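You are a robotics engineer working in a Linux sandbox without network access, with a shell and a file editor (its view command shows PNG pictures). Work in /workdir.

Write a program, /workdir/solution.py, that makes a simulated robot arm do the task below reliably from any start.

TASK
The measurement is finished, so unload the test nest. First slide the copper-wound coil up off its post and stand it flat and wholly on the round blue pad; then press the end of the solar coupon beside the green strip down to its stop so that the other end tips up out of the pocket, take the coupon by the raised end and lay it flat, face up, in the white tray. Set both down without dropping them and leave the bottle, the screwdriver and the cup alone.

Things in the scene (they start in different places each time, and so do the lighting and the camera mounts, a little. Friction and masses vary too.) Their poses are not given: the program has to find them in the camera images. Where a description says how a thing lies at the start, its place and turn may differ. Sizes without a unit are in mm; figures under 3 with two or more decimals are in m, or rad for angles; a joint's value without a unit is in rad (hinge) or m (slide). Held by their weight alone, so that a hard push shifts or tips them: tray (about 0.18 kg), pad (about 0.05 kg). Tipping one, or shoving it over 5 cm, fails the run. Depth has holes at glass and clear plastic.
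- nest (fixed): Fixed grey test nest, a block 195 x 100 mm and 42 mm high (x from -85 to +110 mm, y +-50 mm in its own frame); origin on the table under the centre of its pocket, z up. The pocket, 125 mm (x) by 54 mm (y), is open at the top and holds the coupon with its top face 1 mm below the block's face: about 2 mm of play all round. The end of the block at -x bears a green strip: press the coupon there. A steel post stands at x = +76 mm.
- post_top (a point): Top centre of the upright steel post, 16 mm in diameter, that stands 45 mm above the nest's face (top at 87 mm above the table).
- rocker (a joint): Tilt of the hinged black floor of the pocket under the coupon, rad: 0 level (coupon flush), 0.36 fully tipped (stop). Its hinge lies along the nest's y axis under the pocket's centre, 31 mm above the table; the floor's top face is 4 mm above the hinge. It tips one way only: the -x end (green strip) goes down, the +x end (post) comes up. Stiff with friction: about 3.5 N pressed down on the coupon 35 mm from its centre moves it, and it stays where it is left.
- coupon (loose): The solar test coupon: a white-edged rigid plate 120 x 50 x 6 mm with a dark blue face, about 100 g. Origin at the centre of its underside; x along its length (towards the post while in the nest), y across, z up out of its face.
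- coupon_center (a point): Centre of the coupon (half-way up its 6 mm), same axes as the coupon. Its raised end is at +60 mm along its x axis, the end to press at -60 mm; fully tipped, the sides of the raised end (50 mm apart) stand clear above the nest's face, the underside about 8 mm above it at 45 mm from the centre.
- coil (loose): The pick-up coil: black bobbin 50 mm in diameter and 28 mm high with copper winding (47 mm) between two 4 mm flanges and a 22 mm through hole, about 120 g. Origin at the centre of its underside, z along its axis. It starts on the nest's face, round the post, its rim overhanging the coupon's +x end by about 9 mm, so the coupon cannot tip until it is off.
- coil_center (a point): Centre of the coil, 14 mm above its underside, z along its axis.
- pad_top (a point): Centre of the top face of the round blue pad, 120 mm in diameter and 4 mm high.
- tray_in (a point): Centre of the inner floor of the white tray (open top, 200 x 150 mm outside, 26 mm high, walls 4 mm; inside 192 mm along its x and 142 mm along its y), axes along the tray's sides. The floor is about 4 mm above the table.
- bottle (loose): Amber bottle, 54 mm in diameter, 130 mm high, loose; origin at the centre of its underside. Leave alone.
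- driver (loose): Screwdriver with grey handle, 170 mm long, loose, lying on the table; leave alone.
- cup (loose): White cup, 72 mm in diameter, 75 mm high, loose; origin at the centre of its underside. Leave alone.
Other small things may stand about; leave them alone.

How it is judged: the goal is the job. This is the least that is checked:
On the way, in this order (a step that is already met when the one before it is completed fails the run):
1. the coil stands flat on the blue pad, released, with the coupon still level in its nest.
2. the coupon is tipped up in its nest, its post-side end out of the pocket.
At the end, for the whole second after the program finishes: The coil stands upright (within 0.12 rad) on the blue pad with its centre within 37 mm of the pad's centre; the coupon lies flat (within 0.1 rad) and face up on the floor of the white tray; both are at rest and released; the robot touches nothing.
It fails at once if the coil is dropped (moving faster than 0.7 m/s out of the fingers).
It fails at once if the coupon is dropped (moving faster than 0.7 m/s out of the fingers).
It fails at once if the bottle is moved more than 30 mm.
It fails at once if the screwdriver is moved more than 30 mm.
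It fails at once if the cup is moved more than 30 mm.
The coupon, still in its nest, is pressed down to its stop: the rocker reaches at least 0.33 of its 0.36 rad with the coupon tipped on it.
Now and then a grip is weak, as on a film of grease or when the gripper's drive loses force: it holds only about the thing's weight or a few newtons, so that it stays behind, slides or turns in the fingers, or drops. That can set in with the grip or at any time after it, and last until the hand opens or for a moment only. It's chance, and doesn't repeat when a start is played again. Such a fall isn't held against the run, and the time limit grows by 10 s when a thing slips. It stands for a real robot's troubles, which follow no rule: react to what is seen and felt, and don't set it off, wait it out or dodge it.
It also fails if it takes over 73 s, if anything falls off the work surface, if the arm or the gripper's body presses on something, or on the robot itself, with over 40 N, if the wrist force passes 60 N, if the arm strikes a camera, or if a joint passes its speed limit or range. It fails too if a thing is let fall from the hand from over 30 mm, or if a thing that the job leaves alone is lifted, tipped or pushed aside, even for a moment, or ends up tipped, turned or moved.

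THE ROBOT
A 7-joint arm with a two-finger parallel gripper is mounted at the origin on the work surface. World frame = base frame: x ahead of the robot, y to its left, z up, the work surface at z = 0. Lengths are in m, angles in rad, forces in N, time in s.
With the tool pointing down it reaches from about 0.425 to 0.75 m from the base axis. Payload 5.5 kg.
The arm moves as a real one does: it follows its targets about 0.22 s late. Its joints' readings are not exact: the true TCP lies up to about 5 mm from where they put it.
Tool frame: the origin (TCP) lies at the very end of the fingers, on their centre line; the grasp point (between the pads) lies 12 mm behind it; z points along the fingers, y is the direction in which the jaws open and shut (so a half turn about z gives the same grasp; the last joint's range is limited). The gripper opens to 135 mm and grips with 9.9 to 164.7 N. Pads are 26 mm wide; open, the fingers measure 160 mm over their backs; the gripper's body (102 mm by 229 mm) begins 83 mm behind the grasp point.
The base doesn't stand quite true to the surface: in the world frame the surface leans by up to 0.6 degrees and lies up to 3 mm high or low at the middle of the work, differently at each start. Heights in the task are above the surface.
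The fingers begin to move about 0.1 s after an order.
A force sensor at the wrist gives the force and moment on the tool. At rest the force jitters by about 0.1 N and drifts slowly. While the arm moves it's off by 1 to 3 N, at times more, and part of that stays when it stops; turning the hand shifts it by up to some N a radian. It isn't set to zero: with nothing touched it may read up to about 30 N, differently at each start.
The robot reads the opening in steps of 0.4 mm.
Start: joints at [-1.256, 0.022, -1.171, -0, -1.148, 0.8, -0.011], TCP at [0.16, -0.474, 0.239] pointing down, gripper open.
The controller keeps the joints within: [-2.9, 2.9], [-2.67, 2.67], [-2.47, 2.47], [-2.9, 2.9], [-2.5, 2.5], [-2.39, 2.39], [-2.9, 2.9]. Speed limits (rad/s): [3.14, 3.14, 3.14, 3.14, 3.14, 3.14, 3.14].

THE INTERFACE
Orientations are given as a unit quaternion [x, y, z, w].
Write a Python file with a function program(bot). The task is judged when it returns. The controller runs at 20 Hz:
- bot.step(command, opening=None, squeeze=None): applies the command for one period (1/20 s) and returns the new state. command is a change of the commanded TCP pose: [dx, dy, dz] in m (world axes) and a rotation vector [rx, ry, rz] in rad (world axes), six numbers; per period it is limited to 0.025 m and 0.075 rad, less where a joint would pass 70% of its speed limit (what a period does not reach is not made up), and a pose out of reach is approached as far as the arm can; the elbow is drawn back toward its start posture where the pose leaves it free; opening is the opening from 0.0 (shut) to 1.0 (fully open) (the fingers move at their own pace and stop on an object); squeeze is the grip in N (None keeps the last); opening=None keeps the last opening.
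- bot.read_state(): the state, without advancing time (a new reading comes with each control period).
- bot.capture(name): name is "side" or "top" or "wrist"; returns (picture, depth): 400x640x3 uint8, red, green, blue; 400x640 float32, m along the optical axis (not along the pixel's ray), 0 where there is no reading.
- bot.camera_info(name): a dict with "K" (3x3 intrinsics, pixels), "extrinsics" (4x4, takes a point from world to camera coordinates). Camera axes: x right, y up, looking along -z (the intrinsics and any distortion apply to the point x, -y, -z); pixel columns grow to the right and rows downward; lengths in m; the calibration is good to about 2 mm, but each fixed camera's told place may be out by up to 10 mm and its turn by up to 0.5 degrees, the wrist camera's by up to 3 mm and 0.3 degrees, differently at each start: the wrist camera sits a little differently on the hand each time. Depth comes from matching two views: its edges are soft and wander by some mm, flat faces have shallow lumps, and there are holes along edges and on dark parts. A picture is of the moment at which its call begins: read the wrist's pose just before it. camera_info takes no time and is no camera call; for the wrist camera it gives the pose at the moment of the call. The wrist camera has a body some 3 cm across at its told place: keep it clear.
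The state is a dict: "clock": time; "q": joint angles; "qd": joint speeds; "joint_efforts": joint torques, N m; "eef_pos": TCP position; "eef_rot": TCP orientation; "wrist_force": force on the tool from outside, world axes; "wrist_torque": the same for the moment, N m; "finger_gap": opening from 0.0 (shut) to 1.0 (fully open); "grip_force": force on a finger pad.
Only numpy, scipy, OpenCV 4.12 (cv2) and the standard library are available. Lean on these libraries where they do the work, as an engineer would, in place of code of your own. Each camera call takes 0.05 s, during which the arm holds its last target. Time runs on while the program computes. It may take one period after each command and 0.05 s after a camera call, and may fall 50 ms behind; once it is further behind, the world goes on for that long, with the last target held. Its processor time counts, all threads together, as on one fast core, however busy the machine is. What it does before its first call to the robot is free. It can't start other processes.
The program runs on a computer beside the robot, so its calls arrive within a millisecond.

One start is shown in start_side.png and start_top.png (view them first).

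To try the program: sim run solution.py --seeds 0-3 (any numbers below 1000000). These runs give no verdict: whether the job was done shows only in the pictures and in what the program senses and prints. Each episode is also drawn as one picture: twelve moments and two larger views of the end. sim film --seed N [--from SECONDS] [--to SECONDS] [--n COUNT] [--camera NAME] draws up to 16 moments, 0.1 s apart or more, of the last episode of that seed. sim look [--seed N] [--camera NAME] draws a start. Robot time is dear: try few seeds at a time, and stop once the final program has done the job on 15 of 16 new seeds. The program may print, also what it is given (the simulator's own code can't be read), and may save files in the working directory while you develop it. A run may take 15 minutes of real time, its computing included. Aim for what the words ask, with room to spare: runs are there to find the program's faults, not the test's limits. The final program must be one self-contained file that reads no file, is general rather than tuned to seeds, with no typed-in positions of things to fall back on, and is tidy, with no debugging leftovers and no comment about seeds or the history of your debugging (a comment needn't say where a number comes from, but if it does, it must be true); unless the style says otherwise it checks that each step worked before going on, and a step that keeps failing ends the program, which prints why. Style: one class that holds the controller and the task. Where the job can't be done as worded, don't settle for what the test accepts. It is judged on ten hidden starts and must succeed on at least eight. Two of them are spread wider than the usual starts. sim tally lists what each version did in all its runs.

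View /workdir/start_side.png

View /workdir/start_top.png

```bash
cd /workdir; ls -la; sim --help; sim run --help; sim look --help; sim film --help; nproc; python3 -c "import cv2,scipy,numpy,sys;print(cv2.__version__,scipy.__version__,numpy.__version__,sys.version)"
```

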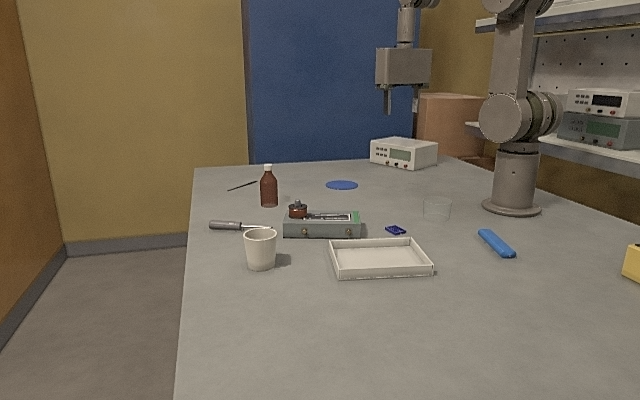

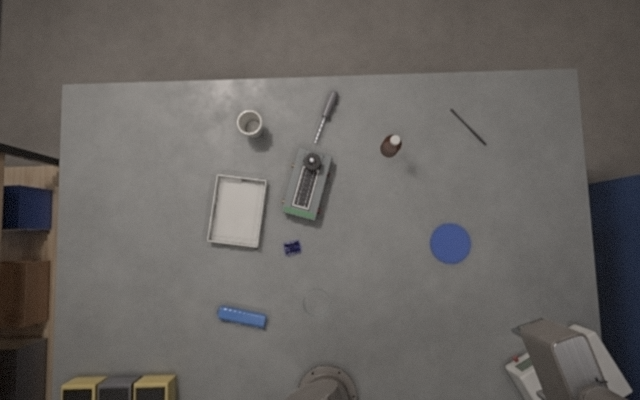

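```text
total 636
drwxr-xr-x  3 agent agent   4096 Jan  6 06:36 .
drwxr-xr-x 23 root  root    4096 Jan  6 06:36 ..
drwxr-xr-x  2 agent agent   4096 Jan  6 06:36 pics
-rw-r--r--  1 agent agent 343269 Jan  1  1970 start_side.png
-rw-r--r--  1 agent agent 294759 Jan  1  1970 start_top.png
usage: sim [-h] {run,look,film,tally} ...

positional arguments:
  {run,look,film,tally}

options:
  -h, --help            show this help message and exit
usage: sim run [-h] [--seeds SEEDS] [--film] program

positional arguments:
  program

options:
  -h, --help     show this help message and exit
  --seeds SEEDS
  --film
usage: sim look [-h] [--seed SEED] [--camera CAMERA]

options:
  -h, --help       show this help message and exit
  --seed SEED
  --camera CAMERA
usage: sim film [-h] [--seed SEED] [--from START] [--to STOP] [--n N]
                [--camera CAMERA]

options:
  -h, --help       show this help message and exit
  --seed SEED
  --from START
  --to STOP
  --n N
  --camera CAMERA
4
4.12.0 1.16.1 2.3.5 3.13.15 (main, Aug  5 2026, 12:25:43) [GCC 15.3.0]
```

```bash
cd /workdir; for s in 0 1 2 3 4 5 6 7 8 9 10 11; do sim look --seed $s --camera top; done; sim look --seed 0 --camera wrist; ls pics; sim tally
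```

```text
picture: /workdir/pics/look_1.png
picture: /workdir/pics/look_2.png
picture: /workdir/pics/look_3.png
picture: /workdir/pics/look_4.png
picture: /workdir/pics/look_5.png
picture: /workdir/pics/look_6.png
picture: /workdir/pics/look_7.png
picture: /workdir/pics/look_8.png
picture: /workdir/pics/look_9.png
picture: /workdir/pics/look_10.png
picture: /workdir/pics/look_11.png
picture: /workdir/pics/look_12.png
picture: /workdir/pics/look_13.png
look_1.png
look_10.png
look_11.png
look_12.png
look_13.png
look_2.png
look_3.png
look_4.png
look_5.png
look_6.png
look_7.png
look_8.png
look_9.png
no runs yet
```

```bash
cd /workdir; python3 -c "
import cv2,numpy as np
I=[cv2.imread(f'pics/look_{i}.png') for i in range(1,13)]
print(I[0].shape)
cv2.imwrite('m.png',np.vstack([np.hstack(I[i*3:i*3+3]) for i in range(4)]))"
```

View /workdir/m.png

View /workdir/pics/look_13.png

```text
(400, 640, 3)
```

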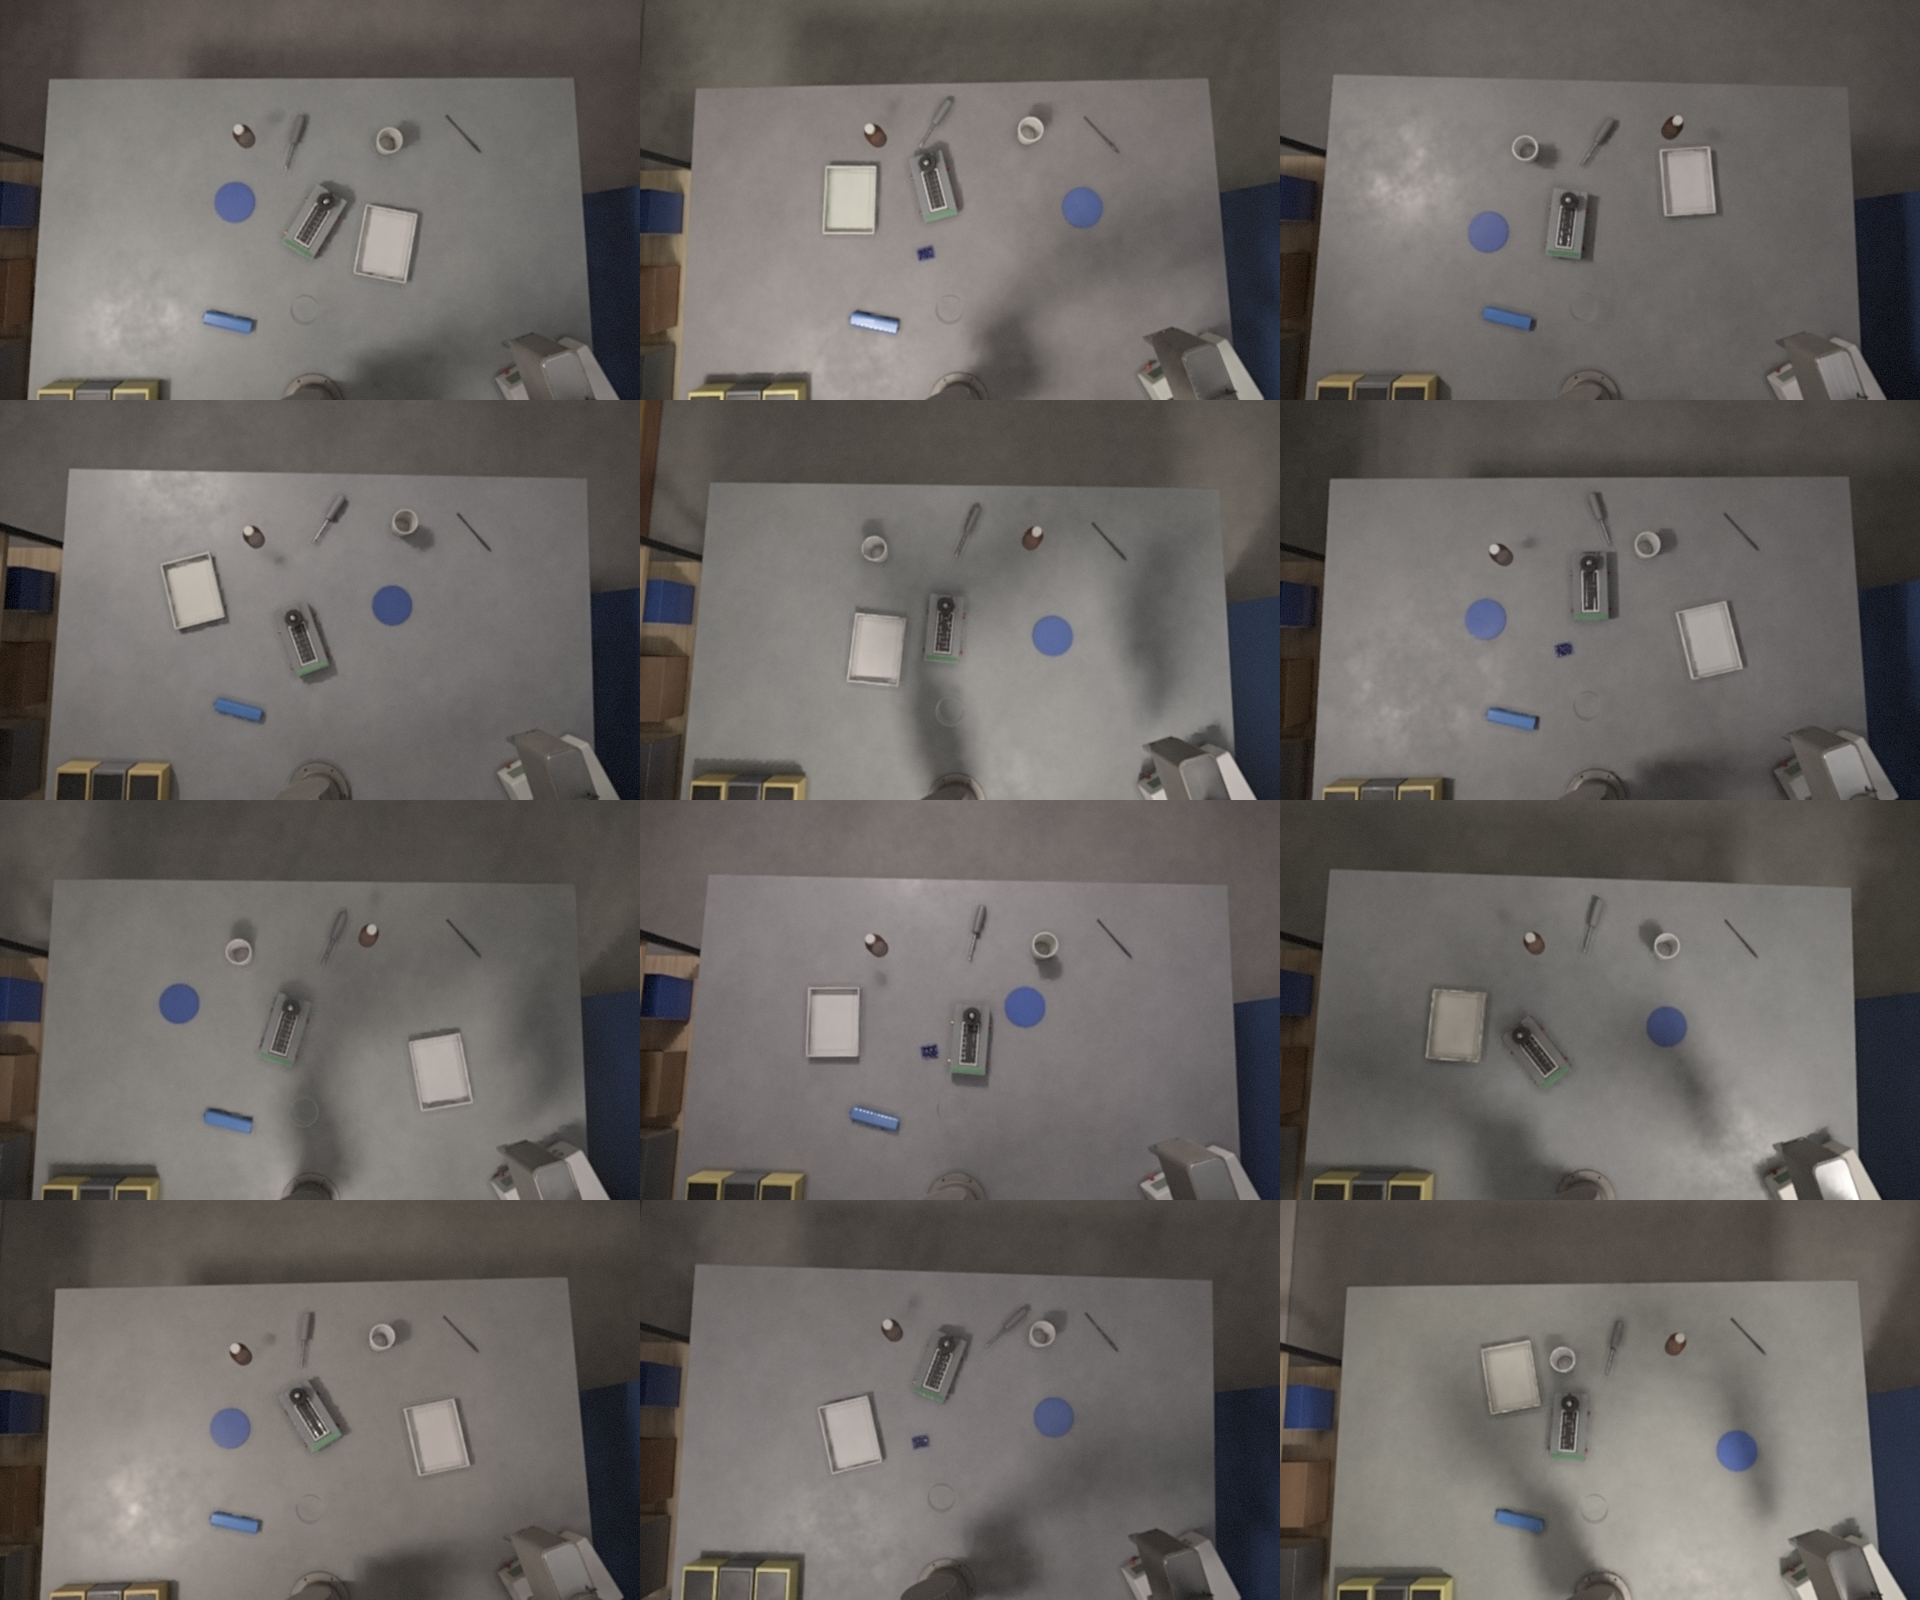

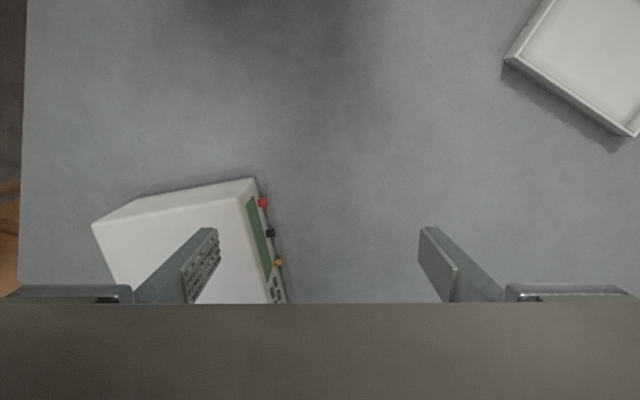

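```bash
cd /workdir; mkdir -p data; cat > grab.py <<'E'
import numpy as np, pickle, time, os
def program(bot):
    d={'s':bot.read_state()}
    for n in ('top','side','wrist'):
        ci=bot.camera_info(n); d[n]=(*bot.capture(n),ci)
    k=len(os.listdir('data'))
    pickle.dump(d,open('data/start_%d.pkl'%(time.time_ns()),'wb'))
    print(d['s'])
    for n in ('top','side','wrist'): print(d[n][2])
E
sim run grab.py --seeds 0-1; ls data
```

```text
seed 0: ran (1.45 s)
  peaks (forces smoothed over 0.04 s; joint_speed as a share of its limit): {'wrist_N': 0.05, 'joint_speed': 0.0}
  printed:
    {'clock': 0.0, 'q': array([-1.25640040e+00,  2.29753360e-02, -1.17156477e+00,  7.60823046e-05,
           -1.14815502e+00,  8.00201021e-01, -1.13966910e-02]), 'qd': array([-0.00110334, -0.00049021, -0.00091806,  0.00012169,  0.00086668,
            0.00189826,  0.00028714]), 'joint_efforts': array([-1.04146365e-01, -5.19821598e+01,  4.70970365e+01, -2.25077665e+00,
            5.88242653e+00, -7.66128784e-02,  1.58964737e-02]), 'eef_pos': array([ 0.15994727, -0.47334555,  0.23796651]), 'eef_rot': array([ 5.83058048e-01,  8.12430235e-01,  4.14522723e-04, -5.04178700e-04]), 'wrist_force': array([  3.91672475,   7.39374797, -12.37596691]), 'wrist_torque': array([ 0.25497675, -0.25591116, -0.07525789]), 'grip_force': 0.0, 'finger_gap': 0.9992157443030483}
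    {'K': array([[412.53835823,   0.        , 322.68762732],
           [  0.        , 412.53835823, 192.16740677],
           [  0.        ,   0.        ,   1.        ]]), 'extrinsics': array([[-0.01018593, -0.99994074, -0.00384236, -0.024078  ],
           [ 0.99480287, -0.01052275,  0.10127451, -0.60291372],
           [-0.10130894, -0.00279082,  0.9948511 , -1.16331871],
           [ 0.        ,  0.        ,  0.        ,  1.        ]])}
    {'K': array([[421.99439074,   0.        , 323.45459569],
           [  0.        , 421.99439074, 201.28346307],
           [  0.        ,   0.        ,   1.        ]]), 'extrinsics': array([[-0.96940724,  0.24424931,  0.0243284 ,  0.58643879],
           [-0.04906542, -0.28993793,  0.95578689, -0.05262719],
           [ 0.24050402,  0.92535305,  0.29305213, -1.28591962],
           [ 0.        ,  0.        ,  0.        ,  1.        ]])}
    {'K': array([[309.63318823,   0.        , 321.24043491],
           [  0.        , 309.63318823, 195.16281542],
           [  0.        ,   0.        ,   1.        ]]), 'extrinsics': array([[ 9.47627616e-01,  3.19376024e-01, -9.25868192e-04,
            -2.49739933e-03],
           [-3.06196596e-01,  9.07690777e-01, -2.86951387e-01,
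             5.15344325e-01],
           [-9.08049910e-02,  2.72206557e-01,  9.57944698e-01,
            -2.96980772e-01],
           [ 0.00000000e+00,  0.00000000e+00,  0.00000000e+00,
             1.00000000e+00]])}
seed 1: ran (1.45 s)
  peaks (forces smoothed over 0.04 s; joint_speed as a share of its limit): {'wrist_N': 0.06, 'joint_speed': 0.0}
  printed:
    {'clock': 0.0, 'q': array([-1.25640378e+00,  2.29776839e-02, -1.17157392e+00,  6.98336917e-05,
           -1.14815240e+00,  8.00205721e-01, -1.14010387e-02]), 'qd': array([-1.12018444e-03, -7.72873791e-05,  1.38308759e-03,  9.76530225e-04,
            2.41503118e-04,  5.50499187e-04,  5.03681205e-04]), 'joint_efforts': array([ 3.10256169e-01, -5.21490703e+01,  3.96321230e+01, -2.10844256e+00,
            4.15690488e+00, -5.47862253e-02,  1.54616209e-02]), 'eef_pos': array([ 0.1599414 , -0.47334328,  0.23796118]), 'eef_rot': array([ 5.83058586e-01,  8.12429843e-01,  4.16202468e-04, -5.11364043e-04]), 'wrist_force': array([ 1.06397623, -7.14435633, -3.19389199]), 'wrist_torque': array([-0.08475678, -0.01976495, -0.01112165]), 'grip_force': 0.0, 'finger_gap': 0.9992157443030483}
    {'K': array([[412.53835823,   0.        , 322.68762732],
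           [  0.        , 412.53835823, 192.16740677],
           [  0.        ,   0.        ,   1.        ]]), 'extrinsics': array([[-0.01998186, -0.99978846, -0.00487496,  0.00126973],
           [ 0.99447864, -0.02037768,  0.10294165, -0.59401124],
           [-0.10301922, -0.00279108,  0.99467545, -1.17957071],
           [ 0.        ,  0.        ,  0.        ,  1.        ]])}
    {'K': array([[421.99439074,   0.        , 323.45459569],
           [  0.        , 421.99439074, 201.28346307],
           [  0.        ,   0.        ,   1.        ]]), 'extrinsics': array([[-0.96492017,  0.26223884, -0.0126433 ,  0.57791691],
           [-0.08856661, -0.27979509,  0.95596583, -0.02689337],
           [ 0.24715384,  0.92355049,  0.29320553, -1.30684249],
           [ 0.        ,  0.        ,  0.        ,  1.        ]])}
    {'K': array([[309.63318823,   0.        , 321.24043491],
           [  0.        , 309.63318823, 195.16281542],
           [  0.        ,   0.        ,   1.        ]]), 'extrinsics': array([[ 9.47629847e-01,  3.19369392e-01, -9.29431372e-04,
            -2.49603247e-03],
           [-3.06191538e-01,  9.07693564e-01, -2.86947966e-01,
             5.15342205e-01],
           [-9.07987588e-02,  2.72205041e-01,  9.57945719e-01,
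            -2.96979096e-01],
           [ 0.00000000e+00,  0.00000000e+00,  0.00000000e+00,
             1.00000000e+00]])}
2 run
start_1799217427786076099.pkl
start_1799217427873771671.pkl
```

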